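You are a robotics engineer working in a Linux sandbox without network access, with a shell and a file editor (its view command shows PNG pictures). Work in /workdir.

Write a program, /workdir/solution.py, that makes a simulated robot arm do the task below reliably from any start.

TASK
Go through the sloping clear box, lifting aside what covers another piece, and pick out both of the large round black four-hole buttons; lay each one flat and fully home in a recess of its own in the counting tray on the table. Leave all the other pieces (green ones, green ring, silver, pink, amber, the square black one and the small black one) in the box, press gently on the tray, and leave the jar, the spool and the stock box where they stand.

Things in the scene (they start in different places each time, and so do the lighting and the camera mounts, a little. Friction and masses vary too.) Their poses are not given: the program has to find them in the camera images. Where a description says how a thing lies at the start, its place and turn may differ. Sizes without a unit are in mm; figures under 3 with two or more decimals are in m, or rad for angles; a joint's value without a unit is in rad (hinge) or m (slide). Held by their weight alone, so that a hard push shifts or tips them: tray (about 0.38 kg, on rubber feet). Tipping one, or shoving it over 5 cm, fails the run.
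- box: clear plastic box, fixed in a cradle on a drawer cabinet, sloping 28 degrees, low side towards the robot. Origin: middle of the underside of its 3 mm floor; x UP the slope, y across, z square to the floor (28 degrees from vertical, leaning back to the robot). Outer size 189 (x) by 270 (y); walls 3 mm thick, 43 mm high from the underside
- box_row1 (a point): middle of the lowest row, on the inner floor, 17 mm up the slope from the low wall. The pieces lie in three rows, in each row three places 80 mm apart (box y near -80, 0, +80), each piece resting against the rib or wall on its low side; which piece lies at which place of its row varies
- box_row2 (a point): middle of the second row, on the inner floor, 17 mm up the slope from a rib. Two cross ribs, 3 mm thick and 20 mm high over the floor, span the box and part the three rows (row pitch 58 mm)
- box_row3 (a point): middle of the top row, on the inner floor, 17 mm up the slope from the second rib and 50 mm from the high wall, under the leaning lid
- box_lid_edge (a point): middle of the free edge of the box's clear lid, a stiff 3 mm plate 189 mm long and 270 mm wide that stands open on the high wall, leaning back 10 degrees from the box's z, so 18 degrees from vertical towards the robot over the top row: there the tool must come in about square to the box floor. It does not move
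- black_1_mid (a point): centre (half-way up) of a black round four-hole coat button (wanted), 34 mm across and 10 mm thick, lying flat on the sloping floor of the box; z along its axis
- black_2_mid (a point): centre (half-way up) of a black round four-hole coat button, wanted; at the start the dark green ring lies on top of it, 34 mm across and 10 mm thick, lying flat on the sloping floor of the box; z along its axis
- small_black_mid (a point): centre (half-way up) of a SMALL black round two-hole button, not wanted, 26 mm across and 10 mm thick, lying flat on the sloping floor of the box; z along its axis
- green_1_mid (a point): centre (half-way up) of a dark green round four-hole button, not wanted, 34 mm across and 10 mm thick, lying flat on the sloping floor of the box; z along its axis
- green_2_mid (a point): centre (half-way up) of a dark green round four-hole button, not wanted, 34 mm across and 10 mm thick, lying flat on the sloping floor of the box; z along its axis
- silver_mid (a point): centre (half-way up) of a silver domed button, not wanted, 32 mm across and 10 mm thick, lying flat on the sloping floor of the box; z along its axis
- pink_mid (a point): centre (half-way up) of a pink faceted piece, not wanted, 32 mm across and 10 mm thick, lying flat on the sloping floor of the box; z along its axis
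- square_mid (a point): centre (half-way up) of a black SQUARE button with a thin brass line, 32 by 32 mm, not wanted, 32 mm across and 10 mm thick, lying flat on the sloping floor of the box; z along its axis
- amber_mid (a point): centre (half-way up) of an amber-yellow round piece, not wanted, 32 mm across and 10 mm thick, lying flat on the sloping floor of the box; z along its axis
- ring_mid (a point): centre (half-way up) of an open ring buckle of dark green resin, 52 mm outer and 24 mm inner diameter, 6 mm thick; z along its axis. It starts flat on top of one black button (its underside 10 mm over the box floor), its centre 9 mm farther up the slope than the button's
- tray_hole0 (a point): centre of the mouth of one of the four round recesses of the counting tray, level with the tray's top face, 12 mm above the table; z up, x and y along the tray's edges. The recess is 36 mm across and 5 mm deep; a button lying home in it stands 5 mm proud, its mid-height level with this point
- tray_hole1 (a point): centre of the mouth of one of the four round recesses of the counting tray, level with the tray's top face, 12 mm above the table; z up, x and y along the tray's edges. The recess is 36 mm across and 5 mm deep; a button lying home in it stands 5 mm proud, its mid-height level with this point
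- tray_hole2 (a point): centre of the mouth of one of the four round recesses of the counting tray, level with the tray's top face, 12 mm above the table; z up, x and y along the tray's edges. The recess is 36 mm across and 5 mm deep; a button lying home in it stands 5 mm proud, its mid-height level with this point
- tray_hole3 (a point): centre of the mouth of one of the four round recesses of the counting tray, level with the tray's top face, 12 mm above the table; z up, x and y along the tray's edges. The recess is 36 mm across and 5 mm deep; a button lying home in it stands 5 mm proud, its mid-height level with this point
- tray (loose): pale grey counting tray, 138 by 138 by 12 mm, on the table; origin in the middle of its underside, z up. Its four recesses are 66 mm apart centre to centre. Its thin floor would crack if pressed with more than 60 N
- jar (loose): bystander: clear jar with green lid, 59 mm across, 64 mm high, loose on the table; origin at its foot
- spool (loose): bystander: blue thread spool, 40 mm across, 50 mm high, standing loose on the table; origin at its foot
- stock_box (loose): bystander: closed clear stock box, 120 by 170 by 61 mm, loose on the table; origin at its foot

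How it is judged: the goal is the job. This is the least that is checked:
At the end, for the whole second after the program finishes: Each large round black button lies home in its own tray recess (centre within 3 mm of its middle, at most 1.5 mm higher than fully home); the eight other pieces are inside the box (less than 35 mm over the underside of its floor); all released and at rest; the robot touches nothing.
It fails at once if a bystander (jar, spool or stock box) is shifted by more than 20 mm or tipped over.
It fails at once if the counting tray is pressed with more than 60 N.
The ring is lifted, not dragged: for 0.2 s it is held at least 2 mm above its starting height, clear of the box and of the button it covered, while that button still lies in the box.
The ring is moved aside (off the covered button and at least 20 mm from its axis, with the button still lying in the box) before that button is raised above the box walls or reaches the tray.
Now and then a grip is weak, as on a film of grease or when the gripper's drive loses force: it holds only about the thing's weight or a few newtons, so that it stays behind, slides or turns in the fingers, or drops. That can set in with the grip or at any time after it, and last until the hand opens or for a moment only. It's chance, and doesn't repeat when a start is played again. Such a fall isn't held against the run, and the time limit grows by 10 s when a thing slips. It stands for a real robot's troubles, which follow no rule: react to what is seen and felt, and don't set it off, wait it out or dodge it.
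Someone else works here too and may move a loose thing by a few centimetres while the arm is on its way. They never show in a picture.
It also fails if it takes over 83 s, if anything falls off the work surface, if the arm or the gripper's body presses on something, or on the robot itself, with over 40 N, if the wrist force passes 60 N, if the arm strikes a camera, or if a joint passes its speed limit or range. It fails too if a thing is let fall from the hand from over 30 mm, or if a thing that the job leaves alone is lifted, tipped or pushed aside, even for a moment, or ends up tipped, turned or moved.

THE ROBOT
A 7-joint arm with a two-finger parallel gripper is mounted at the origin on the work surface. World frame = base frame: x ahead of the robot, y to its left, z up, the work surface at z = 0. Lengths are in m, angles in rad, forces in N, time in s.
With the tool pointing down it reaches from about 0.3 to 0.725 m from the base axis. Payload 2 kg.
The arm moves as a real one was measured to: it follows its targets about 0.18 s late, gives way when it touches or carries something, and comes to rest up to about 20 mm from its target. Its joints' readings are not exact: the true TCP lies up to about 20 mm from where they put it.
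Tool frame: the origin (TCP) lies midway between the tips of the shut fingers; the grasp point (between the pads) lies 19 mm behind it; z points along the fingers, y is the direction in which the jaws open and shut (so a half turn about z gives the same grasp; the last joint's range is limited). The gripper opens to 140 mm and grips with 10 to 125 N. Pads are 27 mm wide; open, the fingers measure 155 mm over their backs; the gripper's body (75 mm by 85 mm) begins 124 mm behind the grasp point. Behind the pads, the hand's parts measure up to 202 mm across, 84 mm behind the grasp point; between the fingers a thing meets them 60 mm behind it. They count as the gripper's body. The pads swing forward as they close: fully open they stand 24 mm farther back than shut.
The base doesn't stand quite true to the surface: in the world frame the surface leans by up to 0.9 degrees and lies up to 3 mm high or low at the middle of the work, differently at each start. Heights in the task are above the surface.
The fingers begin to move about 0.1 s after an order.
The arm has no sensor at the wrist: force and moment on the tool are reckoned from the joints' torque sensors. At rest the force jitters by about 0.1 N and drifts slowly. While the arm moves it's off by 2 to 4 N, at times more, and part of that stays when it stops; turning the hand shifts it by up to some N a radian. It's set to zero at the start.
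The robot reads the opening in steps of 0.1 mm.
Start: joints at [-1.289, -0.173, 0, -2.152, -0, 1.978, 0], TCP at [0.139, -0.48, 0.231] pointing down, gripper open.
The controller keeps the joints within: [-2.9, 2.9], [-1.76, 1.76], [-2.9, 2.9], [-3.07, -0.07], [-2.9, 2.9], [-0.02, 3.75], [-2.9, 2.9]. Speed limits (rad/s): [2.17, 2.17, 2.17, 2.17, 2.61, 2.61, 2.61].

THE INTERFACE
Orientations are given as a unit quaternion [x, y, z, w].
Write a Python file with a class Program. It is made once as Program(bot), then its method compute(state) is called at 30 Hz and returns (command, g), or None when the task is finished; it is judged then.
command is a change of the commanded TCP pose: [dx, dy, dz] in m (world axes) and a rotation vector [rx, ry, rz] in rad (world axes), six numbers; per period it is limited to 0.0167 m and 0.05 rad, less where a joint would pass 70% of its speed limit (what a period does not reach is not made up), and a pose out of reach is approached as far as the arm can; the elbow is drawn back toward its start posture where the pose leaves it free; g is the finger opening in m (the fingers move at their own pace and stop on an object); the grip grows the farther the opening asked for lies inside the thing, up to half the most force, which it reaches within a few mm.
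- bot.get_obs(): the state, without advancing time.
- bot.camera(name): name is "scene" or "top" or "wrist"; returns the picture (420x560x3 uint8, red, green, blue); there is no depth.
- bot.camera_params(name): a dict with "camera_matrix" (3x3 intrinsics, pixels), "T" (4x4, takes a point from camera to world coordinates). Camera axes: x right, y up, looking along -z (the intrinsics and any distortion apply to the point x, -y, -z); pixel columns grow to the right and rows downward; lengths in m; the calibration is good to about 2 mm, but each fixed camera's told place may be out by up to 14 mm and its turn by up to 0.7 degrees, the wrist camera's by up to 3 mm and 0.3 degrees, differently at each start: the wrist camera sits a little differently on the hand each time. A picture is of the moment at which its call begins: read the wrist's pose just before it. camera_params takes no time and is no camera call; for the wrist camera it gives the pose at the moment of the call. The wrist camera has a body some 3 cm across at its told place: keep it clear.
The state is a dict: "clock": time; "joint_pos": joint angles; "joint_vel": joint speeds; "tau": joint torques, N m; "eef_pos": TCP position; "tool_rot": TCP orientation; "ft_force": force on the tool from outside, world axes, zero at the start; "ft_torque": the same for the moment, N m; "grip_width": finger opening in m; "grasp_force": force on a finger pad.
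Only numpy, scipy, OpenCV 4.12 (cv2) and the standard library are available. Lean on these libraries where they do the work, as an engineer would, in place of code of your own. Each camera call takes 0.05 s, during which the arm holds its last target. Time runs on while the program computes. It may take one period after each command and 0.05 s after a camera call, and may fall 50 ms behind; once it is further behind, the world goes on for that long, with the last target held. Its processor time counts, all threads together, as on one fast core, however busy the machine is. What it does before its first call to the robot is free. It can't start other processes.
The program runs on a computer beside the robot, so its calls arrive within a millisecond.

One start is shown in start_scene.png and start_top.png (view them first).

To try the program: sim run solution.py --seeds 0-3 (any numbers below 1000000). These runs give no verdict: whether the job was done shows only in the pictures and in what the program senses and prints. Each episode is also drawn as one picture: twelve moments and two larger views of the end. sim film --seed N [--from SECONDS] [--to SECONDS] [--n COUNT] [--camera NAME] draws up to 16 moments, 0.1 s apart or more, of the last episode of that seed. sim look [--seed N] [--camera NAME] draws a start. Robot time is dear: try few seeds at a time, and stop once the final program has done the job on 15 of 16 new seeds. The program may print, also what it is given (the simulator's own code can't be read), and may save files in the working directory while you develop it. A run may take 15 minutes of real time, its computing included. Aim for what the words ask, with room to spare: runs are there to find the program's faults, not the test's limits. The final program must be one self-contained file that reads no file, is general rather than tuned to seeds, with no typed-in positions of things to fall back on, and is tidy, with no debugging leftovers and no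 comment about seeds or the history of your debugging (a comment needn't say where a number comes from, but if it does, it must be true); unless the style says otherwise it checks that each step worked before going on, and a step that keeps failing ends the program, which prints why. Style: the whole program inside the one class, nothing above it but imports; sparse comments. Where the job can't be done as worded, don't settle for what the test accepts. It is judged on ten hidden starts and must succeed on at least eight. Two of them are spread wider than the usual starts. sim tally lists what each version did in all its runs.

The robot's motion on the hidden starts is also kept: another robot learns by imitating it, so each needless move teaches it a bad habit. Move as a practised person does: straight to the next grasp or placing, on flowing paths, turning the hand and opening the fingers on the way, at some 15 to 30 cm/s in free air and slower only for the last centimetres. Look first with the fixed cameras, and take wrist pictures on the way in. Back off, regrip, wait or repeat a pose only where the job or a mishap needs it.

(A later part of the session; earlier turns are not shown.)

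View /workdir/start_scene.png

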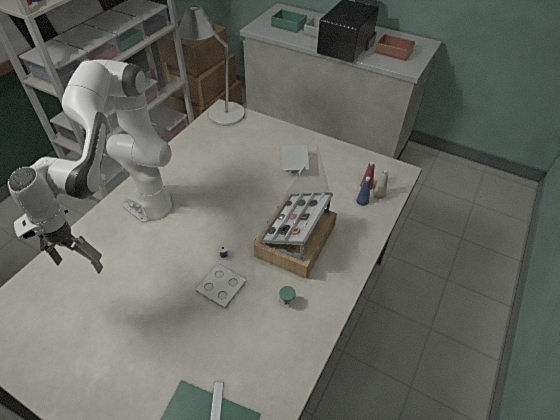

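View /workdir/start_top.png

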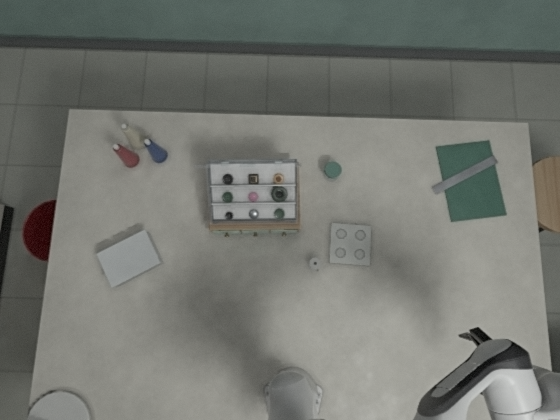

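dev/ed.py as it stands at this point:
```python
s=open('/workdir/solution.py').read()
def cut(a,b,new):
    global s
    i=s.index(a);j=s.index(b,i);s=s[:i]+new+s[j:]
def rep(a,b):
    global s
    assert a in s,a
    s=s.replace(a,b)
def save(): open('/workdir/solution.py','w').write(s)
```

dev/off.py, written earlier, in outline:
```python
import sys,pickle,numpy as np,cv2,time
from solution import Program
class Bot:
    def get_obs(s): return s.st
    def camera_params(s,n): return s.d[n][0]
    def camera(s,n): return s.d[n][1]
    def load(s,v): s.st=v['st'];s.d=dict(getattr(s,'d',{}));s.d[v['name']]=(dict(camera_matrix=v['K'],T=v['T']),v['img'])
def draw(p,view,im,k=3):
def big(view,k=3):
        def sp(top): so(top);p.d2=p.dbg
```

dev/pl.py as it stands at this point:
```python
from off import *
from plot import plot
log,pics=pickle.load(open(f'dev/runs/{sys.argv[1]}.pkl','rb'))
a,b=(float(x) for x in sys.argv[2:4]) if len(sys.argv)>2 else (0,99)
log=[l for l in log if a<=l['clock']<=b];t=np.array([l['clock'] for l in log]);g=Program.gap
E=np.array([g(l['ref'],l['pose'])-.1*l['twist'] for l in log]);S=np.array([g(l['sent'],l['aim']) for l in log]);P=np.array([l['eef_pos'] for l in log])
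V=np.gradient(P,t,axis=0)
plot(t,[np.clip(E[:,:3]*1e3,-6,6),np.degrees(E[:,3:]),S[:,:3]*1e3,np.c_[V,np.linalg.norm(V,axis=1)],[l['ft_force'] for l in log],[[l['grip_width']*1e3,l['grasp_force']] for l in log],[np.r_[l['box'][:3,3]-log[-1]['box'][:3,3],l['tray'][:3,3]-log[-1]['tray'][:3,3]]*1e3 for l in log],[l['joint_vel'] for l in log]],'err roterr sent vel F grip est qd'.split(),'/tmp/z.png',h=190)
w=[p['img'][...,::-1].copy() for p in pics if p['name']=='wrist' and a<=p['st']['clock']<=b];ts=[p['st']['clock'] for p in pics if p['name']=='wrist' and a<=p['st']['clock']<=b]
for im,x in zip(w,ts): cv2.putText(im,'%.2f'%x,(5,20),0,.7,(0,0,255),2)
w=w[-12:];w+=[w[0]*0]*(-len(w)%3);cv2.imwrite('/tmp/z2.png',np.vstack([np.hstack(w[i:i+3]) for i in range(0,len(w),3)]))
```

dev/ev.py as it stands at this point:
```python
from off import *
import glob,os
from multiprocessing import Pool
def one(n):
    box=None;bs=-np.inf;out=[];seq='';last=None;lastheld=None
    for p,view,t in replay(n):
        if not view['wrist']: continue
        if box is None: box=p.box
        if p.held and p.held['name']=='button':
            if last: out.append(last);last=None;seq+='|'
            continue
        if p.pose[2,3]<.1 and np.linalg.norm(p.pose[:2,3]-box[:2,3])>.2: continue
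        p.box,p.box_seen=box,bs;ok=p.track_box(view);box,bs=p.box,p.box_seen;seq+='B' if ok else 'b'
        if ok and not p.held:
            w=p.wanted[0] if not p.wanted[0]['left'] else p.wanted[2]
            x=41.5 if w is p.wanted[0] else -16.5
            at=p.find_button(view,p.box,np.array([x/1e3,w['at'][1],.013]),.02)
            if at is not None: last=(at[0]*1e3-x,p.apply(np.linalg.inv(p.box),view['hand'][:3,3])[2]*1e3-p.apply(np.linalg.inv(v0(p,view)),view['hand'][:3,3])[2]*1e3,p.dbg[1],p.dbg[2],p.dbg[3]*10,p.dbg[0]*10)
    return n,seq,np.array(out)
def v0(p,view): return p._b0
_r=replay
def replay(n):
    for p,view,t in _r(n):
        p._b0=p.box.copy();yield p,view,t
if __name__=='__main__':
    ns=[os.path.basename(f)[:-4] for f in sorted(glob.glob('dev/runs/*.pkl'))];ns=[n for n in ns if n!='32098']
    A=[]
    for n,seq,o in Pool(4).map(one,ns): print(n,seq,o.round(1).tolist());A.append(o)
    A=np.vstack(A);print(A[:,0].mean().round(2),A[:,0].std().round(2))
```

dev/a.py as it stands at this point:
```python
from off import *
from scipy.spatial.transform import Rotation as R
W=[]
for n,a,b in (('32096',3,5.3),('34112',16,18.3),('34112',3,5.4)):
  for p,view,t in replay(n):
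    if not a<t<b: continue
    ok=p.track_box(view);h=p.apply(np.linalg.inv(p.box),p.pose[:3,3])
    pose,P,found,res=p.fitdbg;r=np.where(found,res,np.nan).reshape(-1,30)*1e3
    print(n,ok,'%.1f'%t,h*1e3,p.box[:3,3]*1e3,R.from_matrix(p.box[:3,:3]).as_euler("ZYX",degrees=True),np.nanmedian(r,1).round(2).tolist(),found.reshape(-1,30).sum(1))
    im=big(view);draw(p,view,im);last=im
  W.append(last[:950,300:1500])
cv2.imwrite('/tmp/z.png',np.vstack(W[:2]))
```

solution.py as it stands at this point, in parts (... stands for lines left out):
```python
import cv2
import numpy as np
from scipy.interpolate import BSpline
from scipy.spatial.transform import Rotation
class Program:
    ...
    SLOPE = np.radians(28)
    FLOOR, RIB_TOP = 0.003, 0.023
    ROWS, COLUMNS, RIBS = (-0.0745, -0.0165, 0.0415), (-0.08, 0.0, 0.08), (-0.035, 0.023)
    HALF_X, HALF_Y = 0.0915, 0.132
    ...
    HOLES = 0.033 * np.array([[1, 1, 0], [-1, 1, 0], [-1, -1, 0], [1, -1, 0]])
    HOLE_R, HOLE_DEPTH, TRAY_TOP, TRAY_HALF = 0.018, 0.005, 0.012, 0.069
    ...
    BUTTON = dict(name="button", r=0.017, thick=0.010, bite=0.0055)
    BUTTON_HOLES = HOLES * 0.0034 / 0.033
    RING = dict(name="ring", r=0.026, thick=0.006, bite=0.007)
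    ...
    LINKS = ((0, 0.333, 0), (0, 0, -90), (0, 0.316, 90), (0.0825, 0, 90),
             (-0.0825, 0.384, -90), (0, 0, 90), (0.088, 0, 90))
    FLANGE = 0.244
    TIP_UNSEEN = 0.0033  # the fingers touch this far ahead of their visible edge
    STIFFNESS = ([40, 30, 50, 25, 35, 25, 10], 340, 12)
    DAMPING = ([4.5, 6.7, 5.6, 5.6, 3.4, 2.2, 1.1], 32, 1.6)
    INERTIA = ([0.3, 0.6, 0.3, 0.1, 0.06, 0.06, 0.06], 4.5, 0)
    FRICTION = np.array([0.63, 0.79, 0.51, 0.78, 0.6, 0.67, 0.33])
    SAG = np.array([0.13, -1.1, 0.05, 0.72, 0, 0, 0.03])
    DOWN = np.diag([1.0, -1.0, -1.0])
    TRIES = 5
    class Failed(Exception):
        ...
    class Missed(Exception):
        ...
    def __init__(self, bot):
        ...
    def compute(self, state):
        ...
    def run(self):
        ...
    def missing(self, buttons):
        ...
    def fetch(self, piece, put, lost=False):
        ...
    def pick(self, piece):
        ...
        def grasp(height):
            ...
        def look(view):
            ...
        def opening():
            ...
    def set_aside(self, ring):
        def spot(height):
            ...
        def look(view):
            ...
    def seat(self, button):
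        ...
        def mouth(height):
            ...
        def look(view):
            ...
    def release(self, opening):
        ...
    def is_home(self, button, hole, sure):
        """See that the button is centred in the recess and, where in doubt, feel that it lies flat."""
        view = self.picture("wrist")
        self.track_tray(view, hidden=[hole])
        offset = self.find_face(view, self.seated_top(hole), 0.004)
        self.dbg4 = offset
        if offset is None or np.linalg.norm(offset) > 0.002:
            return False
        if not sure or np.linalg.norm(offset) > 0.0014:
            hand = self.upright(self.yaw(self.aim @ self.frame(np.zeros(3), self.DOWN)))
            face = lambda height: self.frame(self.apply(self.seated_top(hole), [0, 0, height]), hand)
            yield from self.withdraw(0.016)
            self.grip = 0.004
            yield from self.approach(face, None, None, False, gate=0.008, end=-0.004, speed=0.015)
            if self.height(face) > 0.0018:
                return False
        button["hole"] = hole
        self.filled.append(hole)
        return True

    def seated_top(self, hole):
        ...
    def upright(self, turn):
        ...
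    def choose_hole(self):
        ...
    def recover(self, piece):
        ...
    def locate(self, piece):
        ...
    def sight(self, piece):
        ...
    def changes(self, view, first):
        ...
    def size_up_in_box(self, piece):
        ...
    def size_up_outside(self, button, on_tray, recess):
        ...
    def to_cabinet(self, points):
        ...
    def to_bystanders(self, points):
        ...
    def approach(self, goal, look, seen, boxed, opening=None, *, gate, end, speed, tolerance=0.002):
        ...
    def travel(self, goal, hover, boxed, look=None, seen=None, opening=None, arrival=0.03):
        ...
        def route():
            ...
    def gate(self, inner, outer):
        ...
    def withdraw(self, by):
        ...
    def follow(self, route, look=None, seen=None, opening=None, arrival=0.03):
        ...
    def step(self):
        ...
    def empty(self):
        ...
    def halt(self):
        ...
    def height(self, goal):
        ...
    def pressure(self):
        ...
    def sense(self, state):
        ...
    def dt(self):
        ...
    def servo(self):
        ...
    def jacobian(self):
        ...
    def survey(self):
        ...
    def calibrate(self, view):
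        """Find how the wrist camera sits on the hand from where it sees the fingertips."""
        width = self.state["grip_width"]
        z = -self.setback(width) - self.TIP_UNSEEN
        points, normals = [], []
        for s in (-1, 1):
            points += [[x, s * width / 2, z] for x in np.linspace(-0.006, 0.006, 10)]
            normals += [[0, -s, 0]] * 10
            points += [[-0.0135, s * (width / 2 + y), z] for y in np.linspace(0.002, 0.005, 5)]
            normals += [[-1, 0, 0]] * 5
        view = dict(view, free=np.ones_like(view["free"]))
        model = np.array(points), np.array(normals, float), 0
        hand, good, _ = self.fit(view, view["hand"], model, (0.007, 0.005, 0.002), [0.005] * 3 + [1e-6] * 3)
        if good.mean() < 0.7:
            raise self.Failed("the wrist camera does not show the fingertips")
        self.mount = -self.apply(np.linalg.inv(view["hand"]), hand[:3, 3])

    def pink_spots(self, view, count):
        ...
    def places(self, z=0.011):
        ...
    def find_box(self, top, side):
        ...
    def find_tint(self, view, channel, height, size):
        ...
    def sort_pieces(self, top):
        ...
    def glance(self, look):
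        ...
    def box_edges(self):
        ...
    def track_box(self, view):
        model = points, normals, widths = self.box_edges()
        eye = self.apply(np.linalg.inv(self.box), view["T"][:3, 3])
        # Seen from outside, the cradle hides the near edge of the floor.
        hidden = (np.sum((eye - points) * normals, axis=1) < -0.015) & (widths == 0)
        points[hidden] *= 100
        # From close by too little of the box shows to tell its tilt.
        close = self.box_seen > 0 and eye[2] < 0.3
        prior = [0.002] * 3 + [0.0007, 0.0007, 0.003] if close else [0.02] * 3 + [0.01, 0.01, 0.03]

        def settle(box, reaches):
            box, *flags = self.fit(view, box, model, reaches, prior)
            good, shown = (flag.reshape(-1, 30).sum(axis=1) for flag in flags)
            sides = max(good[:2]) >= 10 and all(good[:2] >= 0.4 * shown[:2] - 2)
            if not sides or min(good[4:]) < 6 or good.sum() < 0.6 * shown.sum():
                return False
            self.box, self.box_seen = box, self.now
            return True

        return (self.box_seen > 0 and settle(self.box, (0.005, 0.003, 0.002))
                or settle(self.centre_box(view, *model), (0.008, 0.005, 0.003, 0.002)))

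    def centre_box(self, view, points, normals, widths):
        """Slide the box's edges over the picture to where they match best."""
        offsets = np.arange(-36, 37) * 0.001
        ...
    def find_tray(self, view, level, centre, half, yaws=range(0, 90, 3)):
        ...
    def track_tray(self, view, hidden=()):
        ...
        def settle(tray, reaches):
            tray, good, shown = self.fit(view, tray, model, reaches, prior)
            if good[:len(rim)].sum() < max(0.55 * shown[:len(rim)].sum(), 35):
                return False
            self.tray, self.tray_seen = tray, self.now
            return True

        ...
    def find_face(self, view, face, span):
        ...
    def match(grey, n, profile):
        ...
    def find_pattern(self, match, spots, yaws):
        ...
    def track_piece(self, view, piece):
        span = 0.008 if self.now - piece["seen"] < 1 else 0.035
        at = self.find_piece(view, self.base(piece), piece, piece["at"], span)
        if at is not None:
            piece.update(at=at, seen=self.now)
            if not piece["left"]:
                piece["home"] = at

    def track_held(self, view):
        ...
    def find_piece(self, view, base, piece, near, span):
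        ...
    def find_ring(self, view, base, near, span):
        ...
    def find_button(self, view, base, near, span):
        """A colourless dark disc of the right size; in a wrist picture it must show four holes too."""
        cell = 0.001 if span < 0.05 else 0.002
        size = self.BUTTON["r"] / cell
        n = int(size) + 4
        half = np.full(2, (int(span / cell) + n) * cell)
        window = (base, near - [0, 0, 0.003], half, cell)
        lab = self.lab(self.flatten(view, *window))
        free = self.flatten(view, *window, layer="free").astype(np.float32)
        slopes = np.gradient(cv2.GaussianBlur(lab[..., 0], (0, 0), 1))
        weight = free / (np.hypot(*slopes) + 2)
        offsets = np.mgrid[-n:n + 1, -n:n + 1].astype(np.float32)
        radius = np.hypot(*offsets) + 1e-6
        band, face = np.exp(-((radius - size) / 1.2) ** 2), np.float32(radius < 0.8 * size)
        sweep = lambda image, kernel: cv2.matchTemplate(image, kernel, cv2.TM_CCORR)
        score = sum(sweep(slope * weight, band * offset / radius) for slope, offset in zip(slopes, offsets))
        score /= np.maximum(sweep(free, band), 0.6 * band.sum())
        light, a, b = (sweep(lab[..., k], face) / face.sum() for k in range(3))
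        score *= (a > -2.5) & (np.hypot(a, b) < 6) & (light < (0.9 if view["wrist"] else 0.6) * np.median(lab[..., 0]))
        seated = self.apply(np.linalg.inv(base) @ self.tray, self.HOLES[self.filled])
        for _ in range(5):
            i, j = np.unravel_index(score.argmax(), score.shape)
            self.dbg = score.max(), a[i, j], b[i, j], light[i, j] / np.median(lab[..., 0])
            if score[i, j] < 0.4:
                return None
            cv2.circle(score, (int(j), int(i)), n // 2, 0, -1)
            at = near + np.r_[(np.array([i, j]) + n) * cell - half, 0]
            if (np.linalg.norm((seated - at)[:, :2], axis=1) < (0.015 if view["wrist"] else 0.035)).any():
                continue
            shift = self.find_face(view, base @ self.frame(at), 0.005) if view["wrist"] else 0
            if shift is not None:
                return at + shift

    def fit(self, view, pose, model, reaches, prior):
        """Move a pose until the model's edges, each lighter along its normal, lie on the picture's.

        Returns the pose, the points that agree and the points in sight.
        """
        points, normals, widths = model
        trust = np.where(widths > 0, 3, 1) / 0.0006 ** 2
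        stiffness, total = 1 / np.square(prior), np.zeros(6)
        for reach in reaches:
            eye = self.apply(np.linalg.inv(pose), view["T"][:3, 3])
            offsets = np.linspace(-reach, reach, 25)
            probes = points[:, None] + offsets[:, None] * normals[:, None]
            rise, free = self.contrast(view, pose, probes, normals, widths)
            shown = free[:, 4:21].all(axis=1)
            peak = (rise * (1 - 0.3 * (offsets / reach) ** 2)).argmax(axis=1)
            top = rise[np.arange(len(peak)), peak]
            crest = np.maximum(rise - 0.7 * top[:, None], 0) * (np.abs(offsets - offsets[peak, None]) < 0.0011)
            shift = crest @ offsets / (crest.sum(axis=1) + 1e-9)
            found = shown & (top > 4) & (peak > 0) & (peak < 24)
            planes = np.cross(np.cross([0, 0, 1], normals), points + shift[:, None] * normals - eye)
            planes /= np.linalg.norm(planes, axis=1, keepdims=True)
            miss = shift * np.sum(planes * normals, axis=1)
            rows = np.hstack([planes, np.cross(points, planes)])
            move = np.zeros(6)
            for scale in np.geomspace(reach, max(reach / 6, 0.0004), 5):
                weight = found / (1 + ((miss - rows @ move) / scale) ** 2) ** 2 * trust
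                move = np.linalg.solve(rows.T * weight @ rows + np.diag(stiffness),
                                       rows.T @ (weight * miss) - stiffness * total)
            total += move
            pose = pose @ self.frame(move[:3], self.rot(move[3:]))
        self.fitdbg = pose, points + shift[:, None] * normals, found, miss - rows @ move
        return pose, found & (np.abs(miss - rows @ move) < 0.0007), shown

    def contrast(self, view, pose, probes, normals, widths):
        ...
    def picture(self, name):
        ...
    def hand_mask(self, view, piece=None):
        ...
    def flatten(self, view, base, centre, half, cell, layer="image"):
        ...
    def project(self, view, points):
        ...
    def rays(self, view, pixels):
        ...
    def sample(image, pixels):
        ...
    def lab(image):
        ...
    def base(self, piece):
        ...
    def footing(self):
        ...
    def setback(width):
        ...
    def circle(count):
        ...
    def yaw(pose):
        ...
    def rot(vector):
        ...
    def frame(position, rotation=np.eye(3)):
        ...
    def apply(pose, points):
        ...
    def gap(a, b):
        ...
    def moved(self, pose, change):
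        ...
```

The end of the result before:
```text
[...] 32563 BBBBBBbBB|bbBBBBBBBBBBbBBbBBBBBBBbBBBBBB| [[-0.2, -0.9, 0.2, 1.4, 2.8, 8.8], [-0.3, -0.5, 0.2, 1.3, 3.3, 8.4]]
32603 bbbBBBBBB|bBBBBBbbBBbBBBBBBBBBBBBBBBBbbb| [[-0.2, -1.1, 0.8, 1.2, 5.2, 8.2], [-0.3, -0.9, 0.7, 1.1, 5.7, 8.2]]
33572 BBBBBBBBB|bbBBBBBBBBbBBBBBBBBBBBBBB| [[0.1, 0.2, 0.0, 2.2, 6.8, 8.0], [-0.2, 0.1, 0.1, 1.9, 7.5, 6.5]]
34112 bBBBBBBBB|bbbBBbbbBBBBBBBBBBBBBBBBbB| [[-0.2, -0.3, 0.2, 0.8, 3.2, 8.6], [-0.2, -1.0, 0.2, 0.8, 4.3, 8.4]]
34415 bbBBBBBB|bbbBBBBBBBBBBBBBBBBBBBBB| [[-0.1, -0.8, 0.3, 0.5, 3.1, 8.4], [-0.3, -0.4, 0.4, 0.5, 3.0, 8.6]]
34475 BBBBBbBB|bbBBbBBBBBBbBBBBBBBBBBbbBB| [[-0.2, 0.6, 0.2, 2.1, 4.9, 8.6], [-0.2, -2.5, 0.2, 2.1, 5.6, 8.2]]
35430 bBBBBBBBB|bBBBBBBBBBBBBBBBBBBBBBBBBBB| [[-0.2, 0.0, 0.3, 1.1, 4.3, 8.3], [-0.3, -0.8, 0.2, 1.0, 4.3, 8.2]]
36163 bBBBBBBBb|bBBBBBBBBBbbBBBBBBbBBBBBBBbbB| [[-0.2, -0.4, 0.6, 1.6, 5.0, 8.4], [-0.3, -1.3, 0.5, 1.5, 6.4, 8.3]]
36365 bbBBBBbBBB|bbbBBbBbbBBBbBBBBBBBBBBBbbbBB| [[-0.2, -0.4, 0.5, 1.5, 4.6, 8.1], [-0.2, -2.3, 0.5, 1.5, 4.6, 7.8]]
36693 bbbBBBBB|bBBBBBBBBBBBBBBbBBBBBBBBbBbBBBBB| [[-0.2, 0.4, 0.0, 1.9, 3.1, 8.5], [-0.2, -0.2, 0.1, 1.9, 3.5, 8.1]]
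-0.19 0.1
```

```bash
cd /workdir/dev; python3 - <<'E'
from ed import *
rep("Returns the pose, the points that agree and the points in sight.","Returns the pose, how far each point still is from its edge, and which points are in sight.")
rep("return pose, found & (np.abs(miss - rows @ move) < 0.0007), shown","return pose, np.where(found, np.abs(miss - rows @ move), np.inf), shown")
rep("hand, good, _ = self.fit","hand, miss, _ = self.fit");rep("if good.mean() < 0.7:","if np.mean(miss < 0.0007) < 0.7:")
cut("            box, *flags = self.fit","                return False\n            self.box,",'''            box, miss, shown = self.fit(view, box, model, reaches, prior)
            good = miss < np.where(widths > 0, 0.0007, 0.002)
            good, shown = (flag.reshape(-1, 30).sum(axis=1) for flag in (good, shown))
            sides = max(good[:2]) >= 8 and all(good[:2] >= 0.35 * shown[:2] - 3)
            if not sides or min(good[4:]) < 5 or good.sum() < 0.6 * shown.sum():
''')
rep('''            tray, good, shown = self.fit(view, tray, model, reaches, prior)
            if good[:len(rim)].sum() <''','''            tray, miss, shown = self.fit(view, tray, model, reaches, prior)
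            if np.sum(miss[:len(rim)] < 0.0007) <''')
rep("settle(self.box, (0.005, 0.003, 0.002))","settle(self.box, (0.005, 0.003, 0.003))");rep("(0.008, 0.005, 0.003, 0.002)","(0.008, 0.005, 0.003, 0.003)")
save()
E
cd ..; OMP_NUM_THREADS=1 python3 dev/ev.py | cut -c1-75
cat > dev/a.py <<'E'
from off import *
import glob,os
L=[]
for f in sorted(glob.glob('dev/runs/*.pkl')):
  n=os.path.basename(f)[:-4]
  if n=='32098': continue
  best=None
  for p,view,t in replay(n):
    if not view['wrist']: continue
    if p.held and p.held['name']=='button': F=view['hand']@p.frame(p.held['in_hand'],p.DOWN)
    elif not p.held and p.pose[2,3]<.04: F=p.seated_top(np.linalg.norm(p.apply(p.tray,p.HOLES)-p.pose[:3,3],axis=1).argmin())
    elif not p.held:
        w=p.wanted[0] if not p.wanted[0]['left'] else p.wanted[2]
        if 'seen' not in w or t-w['seen']>.4 or not p.track_box(view): continue
        F=p.box@p.frame(w['at'])
    else: continue
    r=p.find_face(view,F,.005);s=np.sort(p.dbg2)[1]
    if best is None or s<best[0]: best=(s,n,t,r is not None,p.flatten(view,F,[0,0,0],[.025,.025],.0002))
  L.append(best)
L.sort(key=lambda x:x[0]);print([x[:4] for x in L[:8]])
cv2.imwrite('/tmp/z.png',np.vstack([np.hstack([x[4][...,::-1] for x in L[i:i+4]]) for i in (0,4)]))
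E
python3 dev/a.py
```

View /tmp/z.png

```text
29633 bBBBBBBBBB|bBBBBBBBBBBBBBBBBBBBBBBBBBBBbB| [[-0.1, 0.4, 0.0, 1.0, 4.5
30979 BBBBBBBBB|bbbBBBBBbBBBBBBBBBBBBBBBBBB| [[-0.0, 0.2, 0.5, 1.1, 4.2, 8.
31713 bBBBBBBBB|bBBBBBBBBBBBBBBBBBBBBBBBBB| [[-0.1, -1.4, 0.4, 0.9, 3.5, 8.
32096 bBBBBBBBB|bBBBBBBBBBBBBBBBBBBBbBBBBB| [[-0.4, 2.3, 0.4, 1.1, 4.2, 7.9
32338 bbBBBBBBB|bbbBBBBBBBBBBBBBBBBBBBBBB| [[0.0, -0.2, 0.1, 1.0, 6.7, 7.3]
32353 bBBBBBBBB|bbbBBBBBBBBBBBBBBBBBBBBBB| [[-0.2, -0.3, 0.0, 1.0, 4.6, 8.3
32563 BBBBBBBBB|bbBBBBBBBBBBbBBBBBBBBBBBBBBBBB| [[-0.2, -1.0, 0.2, 1.4, 2.8
32603 bbbBBBBBB|bBBBBBBbBBbBBBBBBBBBBBBBBBBBbB| [[-0.2, -1.0, 0.8, 1.1, 5.2
33572 BBBBBBBBB|bbBBBBBBBBbBBBBBBBBBBBBBB| [[0.1, 0.2, 0.0, 2.2, 6.8, 8.0],
34112 bBBBBBBBB|bbbBBBBBBBBBBBBBBBBBBBBBBB| [[-0.1, -0.2, 0.2, 0.8, 3.2, 8.
34415 bbBBBBBB|bbbBBBBBBBBBBBBBBBBBBBBB| [[-0.1, -0.8, 0.4, 0.5, 3.1, 8.4],
34475 BBBBBBBB|bbBBBBBBBBBbBBBBBBBBBBBBBB| [[-0.2, 0.6, 0.2, 2.1, 4.9, 8.6]
35430 bBBBBBBBB|bBBBBBBBBBBBBBBBBBBBBBBBBBB| [[-0.2, 0.0, 0.3, 1.1, 4.3, 8.
36163 bBBBBBBBB|bBBBBBBBBBBBBBBBBBBBBBBBBBBBB| [[0.0, 0.1, 0.6, 1.5, 5.0, 8
36365 bbBBBBbBBB|bbbBBBBBBBBBBBBBBBBBBBBBBBBBB| [[-0.2, -0.4, 0.5, 1.5, 4.6
36693 bbBBBBBB|bBBBBBBBBBBBBBBBBBBBBBBBBBBBBBBB| [[-0.2, 0.4, 0.0, 1.9, 3.1
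-0.2 0.13
[(np.float32(2.1779118), '32603', 17.275, False), (np.float32(2.1979988), '36365', 18.625, False), (np.float32(3.2225752), '34475', 3.25, False), (np.float32(3.4997127), '31713', 3.3417, False), (np.float32(3.8756857), '36693', 2.9417, False), (np.float32(4.1964774), '32563', 3.3167, False), (np.float32(4.4660716), '30979', 3.5917, False), (np.float32(5.5803437), '32096', 3.25, True)]
```

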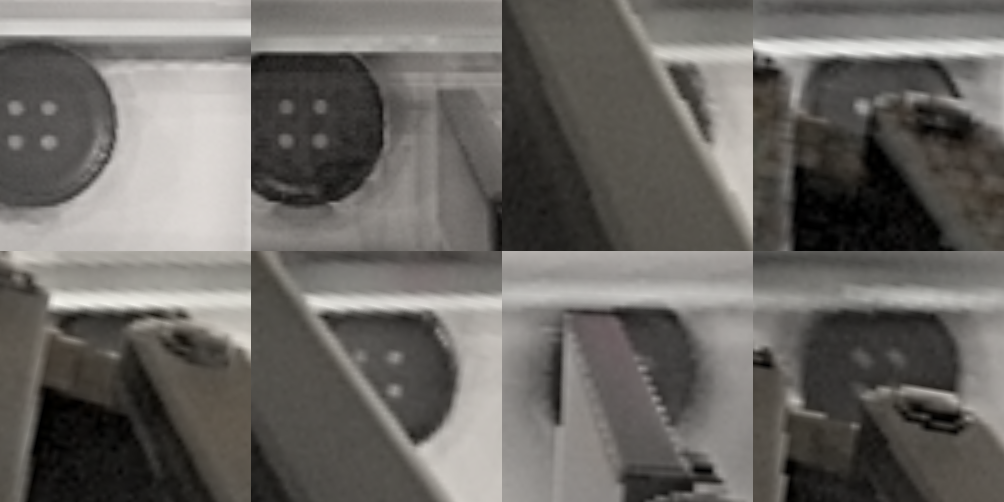

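```bash
cd /workdir/dev; python3 - <<'E'
from ed import *
rep("span = 0.008 if","span = 0.012 if")
rep('''        score *= (a > -2.5) & (np.hypot(a, b) < 6) & (light < (0.9 if view["wrist"] else 0.6) * np.median(lab[..., 0]))
''','''        score *= (a > -2.5) & (np.hypot(a, b) < 6)
        if searching:
            score *= light < 0.8 * np.median(lab[..., 0])
''')
rep("        cell = 0.001 if span < 0.05 else 0.002\n","        searching = span > 0.05\n        cell = 0.002 if searching else 0.001\n")
rep('''            if score[i, j] < 0.4:
                return None
''','''            roundness = score[i, j]
            if roundness < 0.4:
                return None
''')
rep('''            if shift is not None:
                return at + shift
''','''            if shift is not None:
                return at + shift
            if not searching and roundness > 0.7:
                return at
''')
rep("in a wrist picture it must show four holes too.","in a wrist picture its four holes give the centre.")
save()
E
cd ..; cat > dev/clear.py <<'E'
from off import *
import glob,os
P=Program
def hand(w):
    g=lambda x,y,z:np.stack(np.meshgrid(x,y,z),-1).reshape(-1,3)
    L=np.linspace
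    return dict(pad=g([-.0135,0,.0135],[-w/2-.0075,w/2+.0075],L(-.04,0,9)),low=g([-.017,0,.017],[-.012,0,.012],[.004]),
      fing=g([-.02,0,.02],L(-1,1,9)*max(w/2+.035,.064),L(-.143,-.06,9)),body=g(L(-.0425,.0425,7),L(-.0425,.0425,7),L(-.244,-.143,9)),
      link=np.vstack([.055*P.circle(24)+[0,0,z] for z in L(-.4,-.244,12)]),cam=.02*P.circle(8)+[-.065,0,-.225])
def dbox(p,c,h): return np.linalg.norm(np.maximum(np.abs(p-c)-h,0),axis=1)
LID=np.linalg.inv(P.frame([.093,0,.043],P.rot([0,np.radians(10),0])))
def clear(box,pose,w):
    out={};T=np.linalg.inv(box)@pose
    for k,p in hand(w).items():
        q=P.apply(T,p);out[k+'-lid']=dbox(P.apply(LID,q),[0,0,.0945],[.0015,.135,.0945]).min()
        out[k+'-wall']=min(*(dbox(q,[0,s*.1335,.0215],[.0945,.0015,.0215]).min() for s in (-1,1)),*(dbox(q,[s*.093,0,.0215],[.0015,.135,.0215]).min() for s in (-1,1)))
        if k=='pad': out['pad-rib']=min(dbox(q,[x,0,.013],[.0015,.135,.01]).min() for x in P.RIBS)
    return out
def report(n,log):
    C=[clear(l['box'],l['pose'],l['grip_width']) for l in log];s=n
    for k in C[0]:
        d=np.array([c[k] for c in C]);
        if d.min()<.03: s+=' %s %.0f@%.1f'%(k,d.min()*1e3,log[d.argmin()]['clock'])
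    Q=np.array([l['joint_pos'] for l in log]);print(s,'q4 %.2f q6 %.2f q7 %.2f'%(Q[:,3].min(),Q[:,5].max(),np.abs(Q[:,6]).max()))
if __name__=='__main__':
    for f in sorted(glob.glob('dev/runs/*.pkl'),key=os.path.getmtime)[-int(sys.argv[1]):]: report(os.path.basename(f)[:-4],pickle.load(open(f,'rb'))[0])
E
python3 dev/clear.py 10; python3 dev/pl.py 36163
```

View /tmp/z.png

```text
30979 pad-lid 19@17.6 pad-wall 12@14.0 pad-rib 6@19.4 low-lid 18@16.0 low-wall 16@17.6 fing-lid 18@17.4 fing-wall 17@17.3 body-lid 10@17.4 link-lid 19@17.3 q4 -2.82 q6 2.96 q7 0.92
31713 pad-lid 18@17.1 pad-wall 0@13.3 pad-rib 6@18.9 low-lid 18@15.5 low-wall 14@17.1 fing-lid 16@16.9 fing-wall 23@16.8 body-lid 8@16.9 link-lid 20@16.8 q4 -2.74 q6 2.83 q7 0.88
34475 pad-lid 20@17.9 pad-wall 13@4.5 pad-rib 6@19.2 low-lid 20@16.3 low-wall 16@17.9 fing-lid 18@17.6 fing-wall 18@17.4 body-lid 10@17.7 link-lid 21@17.6 q4 -2.69 q6 2.89 q7 1.11
32353 pad-lid 19@16.7 pad-wall 14@13.6 pad-rib 6@18.2 low-lid 19@15.1 low-wall 16@16.7 fing-lid 18@16.5 fing-wall 23@18.6 body-lid 10@16.5 link-lid 20@16.3 q4 -2.71 q6 2.93 q7 0.70
33572 pad-lid 20@16.6 pad-wall 14@16.2 pad-rib 6@17.9 low-lid 20@15.1 low-wall 16@16.6 fing-lid 18@16.4 fing-wall 19@16.3 body-lid 10@16.4 link-lid 21@16.3 q4 -2.72 q6 2.90 q7 0.82
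36163 pad-lid 19@18.8 pad-wall 3@14.7 pad-rib 1@14.6 low-lid 19@17.2 low-wall 15@18.8 fing-lid 17@18.6 fing-wall 23@20.7 body-lid 10@18.6 link-lid 20@18.4 q4 -2.68 q6 2.83 q7 0.93
32338 pad-lid 19@15.6 pad-wall 13@12.6 pad-rib 4@16.9 low-lid 20@14.0 low-wall 16@15.6 fing-lid 17@15.4 fing-wall 17@15.3 body-lid 10@15.4 link-lid 20@15.3 q4 -2.63 q6 2.95 q7 0.49
34415 pad-lid 19@15.7 pad-wall 13@15.6 pad-rib 6@16.9 low-lid 21@15.7 low-wall 16@15.7 fing-lid 18@15.5 fing-wall 19@15.4 body-lid 10@15.5 link-lid 21@15.4 q4 -2.60 q6 2.91 q7 0.83
34112 pad-lid 20@16.4 pad-wall 12@13.0 pad-rib 6@18.2 low-lid 18@14.7 low-wall 16@16.4 fing-lid 17@16.2 fing-wall 23@16.1 body-lid 10@16.2 link-lid 20@16.1 q4 -2.71 q6 2.95 q7 0.55
32096 pad-lid 19@21.4 pad-wall 12@17.5 pad-rib 6@22.8 low-lid 19@19.9 low-wall 15@21.4 fing-lid 17@21.3 fing-wall 23@23.4 body-lid 10@21.3 link-lid 20@21.1 q4 -2.71 q6 2.82 q7 0.89
```

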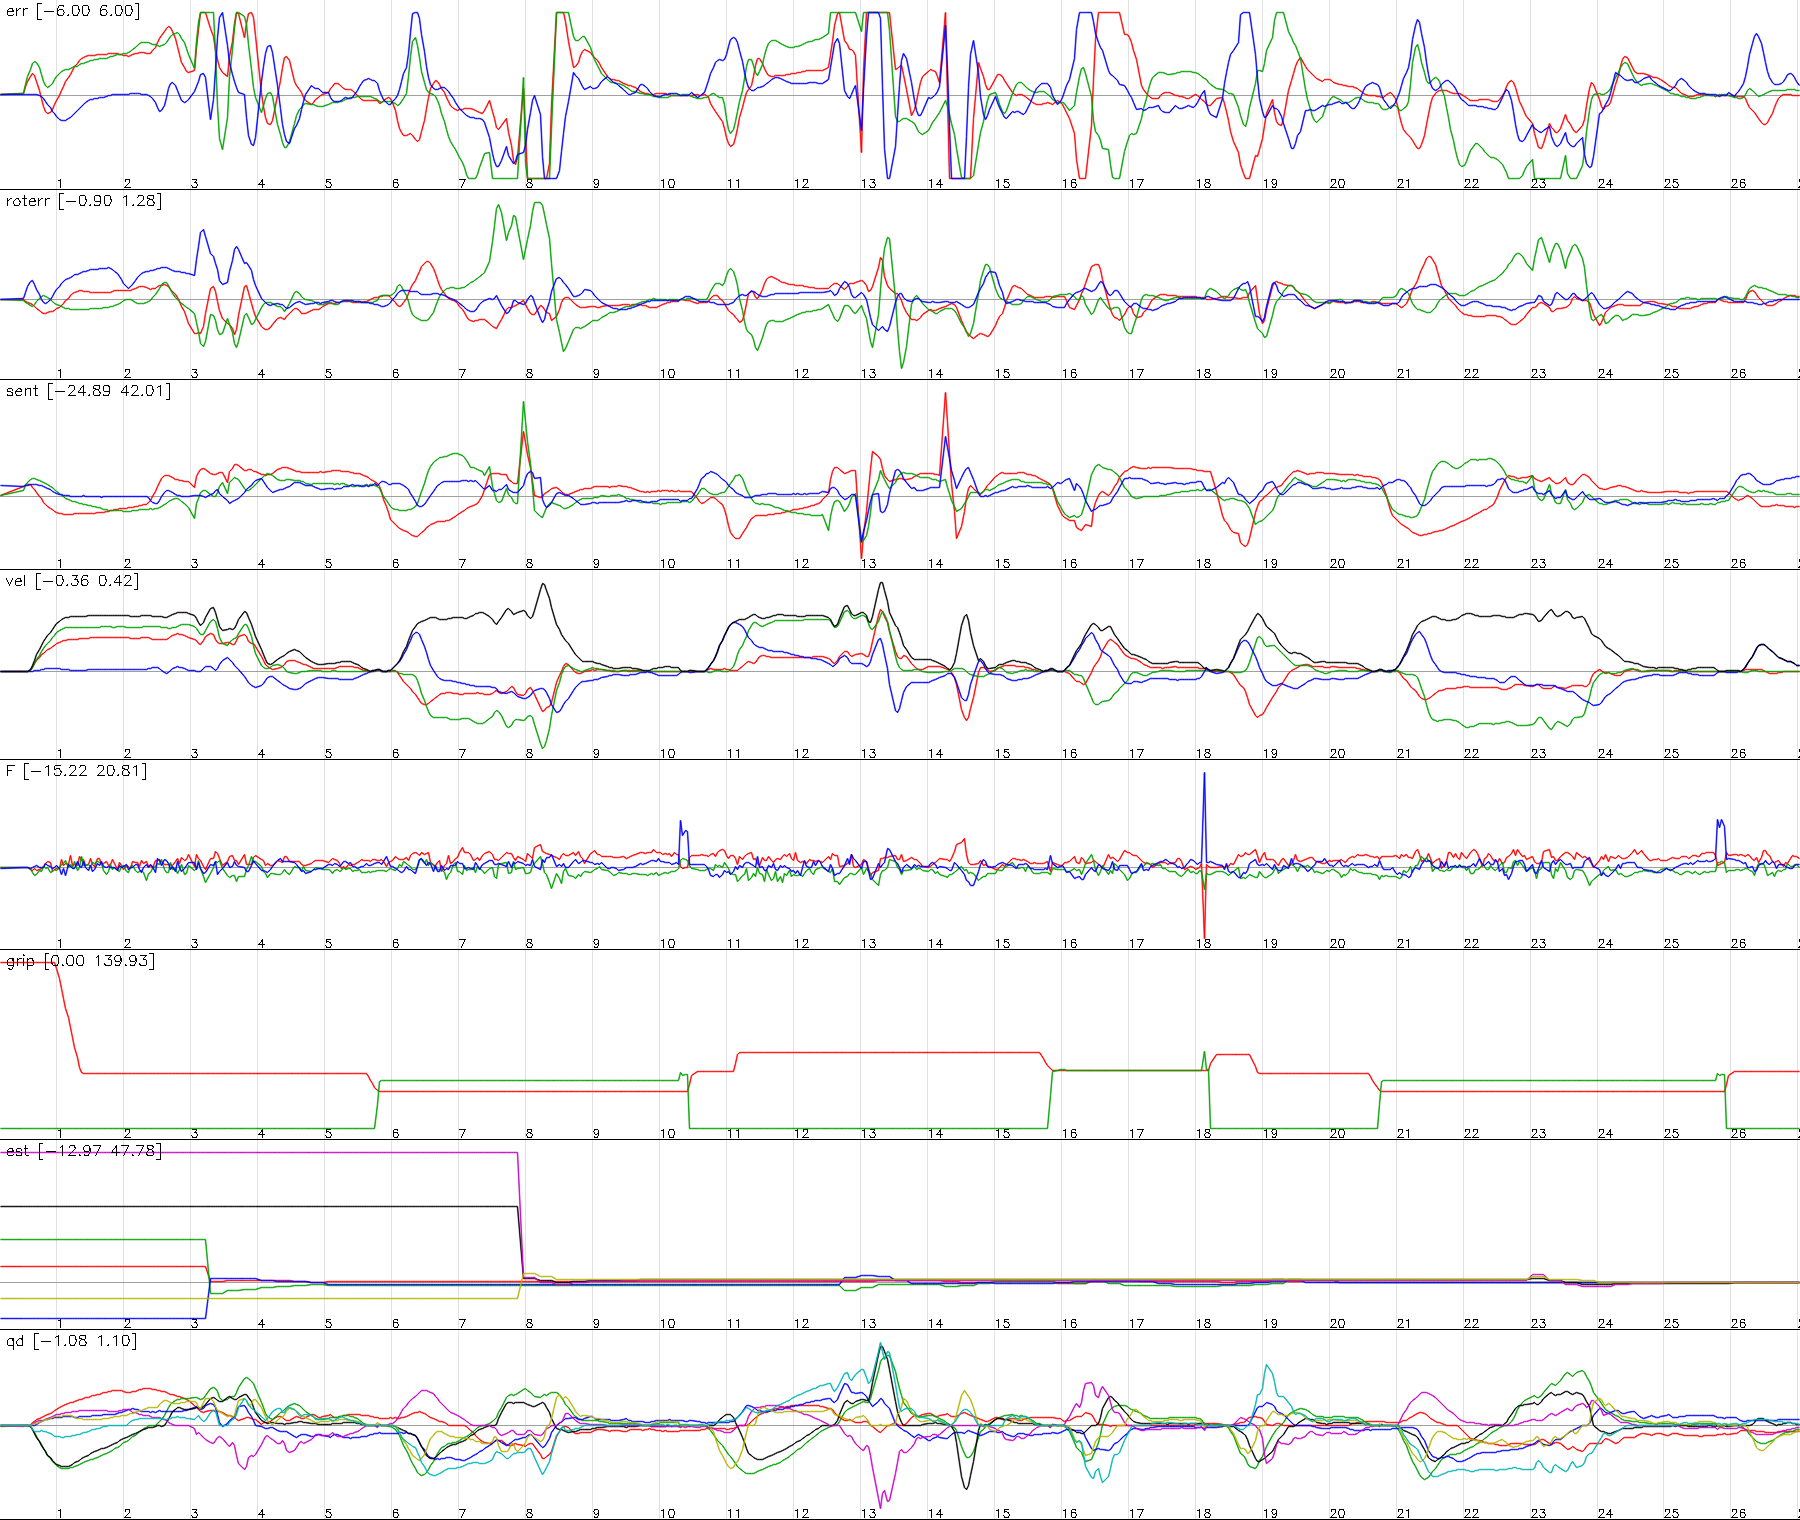

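```bash
cd /workdir; cat > dev/a.py <<'E'
from off import *
import glob,os
W=[]
for f in sorted(glob.glob('dev/runs/*.pkl'),key=os.path.getmtime)[-12:]:
  n=os.path.basename(f)[:-4];s=n
  for p,view,t in replay(n):
    w=p.wanted[1]
    if 'seen' in w and not w['left'] and p.track_box(view):
        near=np.array([-.0075,round(w['home'][1]/.08)*.08,.019]);at=p.find_ring(view,p.box,near,.035)
        s+=' %.2f'%p.dbg+('' if at is None else '(%d,%d)'%tuple(np.rint((at-near)[:2]*1e3)))
        if n=='36163' and len(W)<3: W.append(big(view,1))
  print(s)
cv2.imwrite('/tmp/z.png',np.hstack(W))
E
python3 dev/a.py
```

View /tmp/z.png

```text
36693 0.87(0,-1) 0.77(-1,-1) 0.54 0.92(0,-1) 0.92(0,-1) 0.92(0,-1) 0.93(0,-1) 0.92(0,-1)
35430 0.90(0,-1) 0.71(-1,-1) 0.68(1,-1) 0.93(1,0) 0.93(1,-1) 0.93(1,-1) 0.93(1,-1) 0.93(1,-1)
30979 0.55(0,0) 0.94(1,0) 0.93(1,0) 0.94(1,0) 0.94(1,0)
31713 0.87(1,0) 0.76(-1,3) 0.54 0.92(0,-2) 0.93(1,3) 0.92(0,16) 0.93(0,2) 0.93(0,2)
34475 0.19 0.52 0.93(0,2) 0.93(0,4) 0.91(0,3) 0.90(0,3) 0.89(0,3)
32353 0.59(-1,2) 0.94(1,2) 0.94(0,2) 0.94(0,1) 0.93(0,2)
33572 0.82(-1,0) 0.68(0,3) 0.94(0,3) 0.94(0,3) 0.93(0,3) 0.93(0,3)
36163 0.39 0.42 0.69(0,2) 0.93(0,2) 0.94(0,3) 0.95(0,4) 0.94(0,4) 0.95(0,4) 0.91(0,3) 0.92(0,3) 0.91(0,3)
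32338 0.64(0,1) 0.93(0,-1) 0.93(0,1) 0.93(0,1) 0.93(0,1)
34415 0.63(1,0) 0.92(1,1) 0.92(0,1) 0.93(0,1) 0.94(0,1)
34112 0.69(0,-1) 0.89(0,0) 0.91(0,-1) 0.91(1,-1) 0.92(1,-3)
32096 0.89(1,-2) 0.87(0,-2) 0.70(1,-2) 0.92(1,-3) 0.92(1,-4) 0.92(1,-4) 0.92(0,-4) 0.92(1,-4)
```

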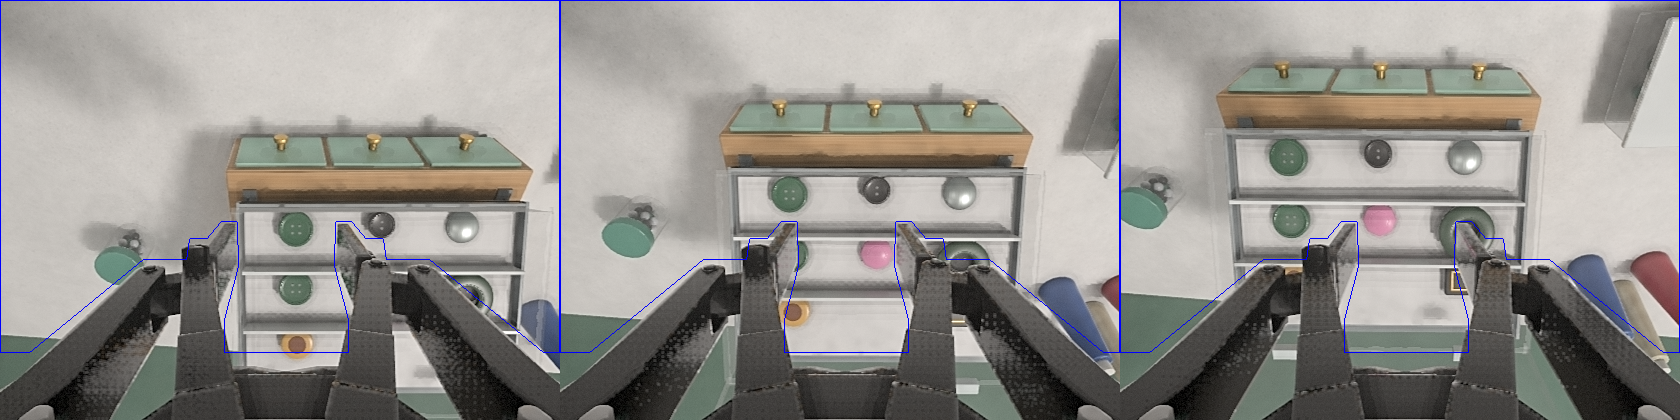

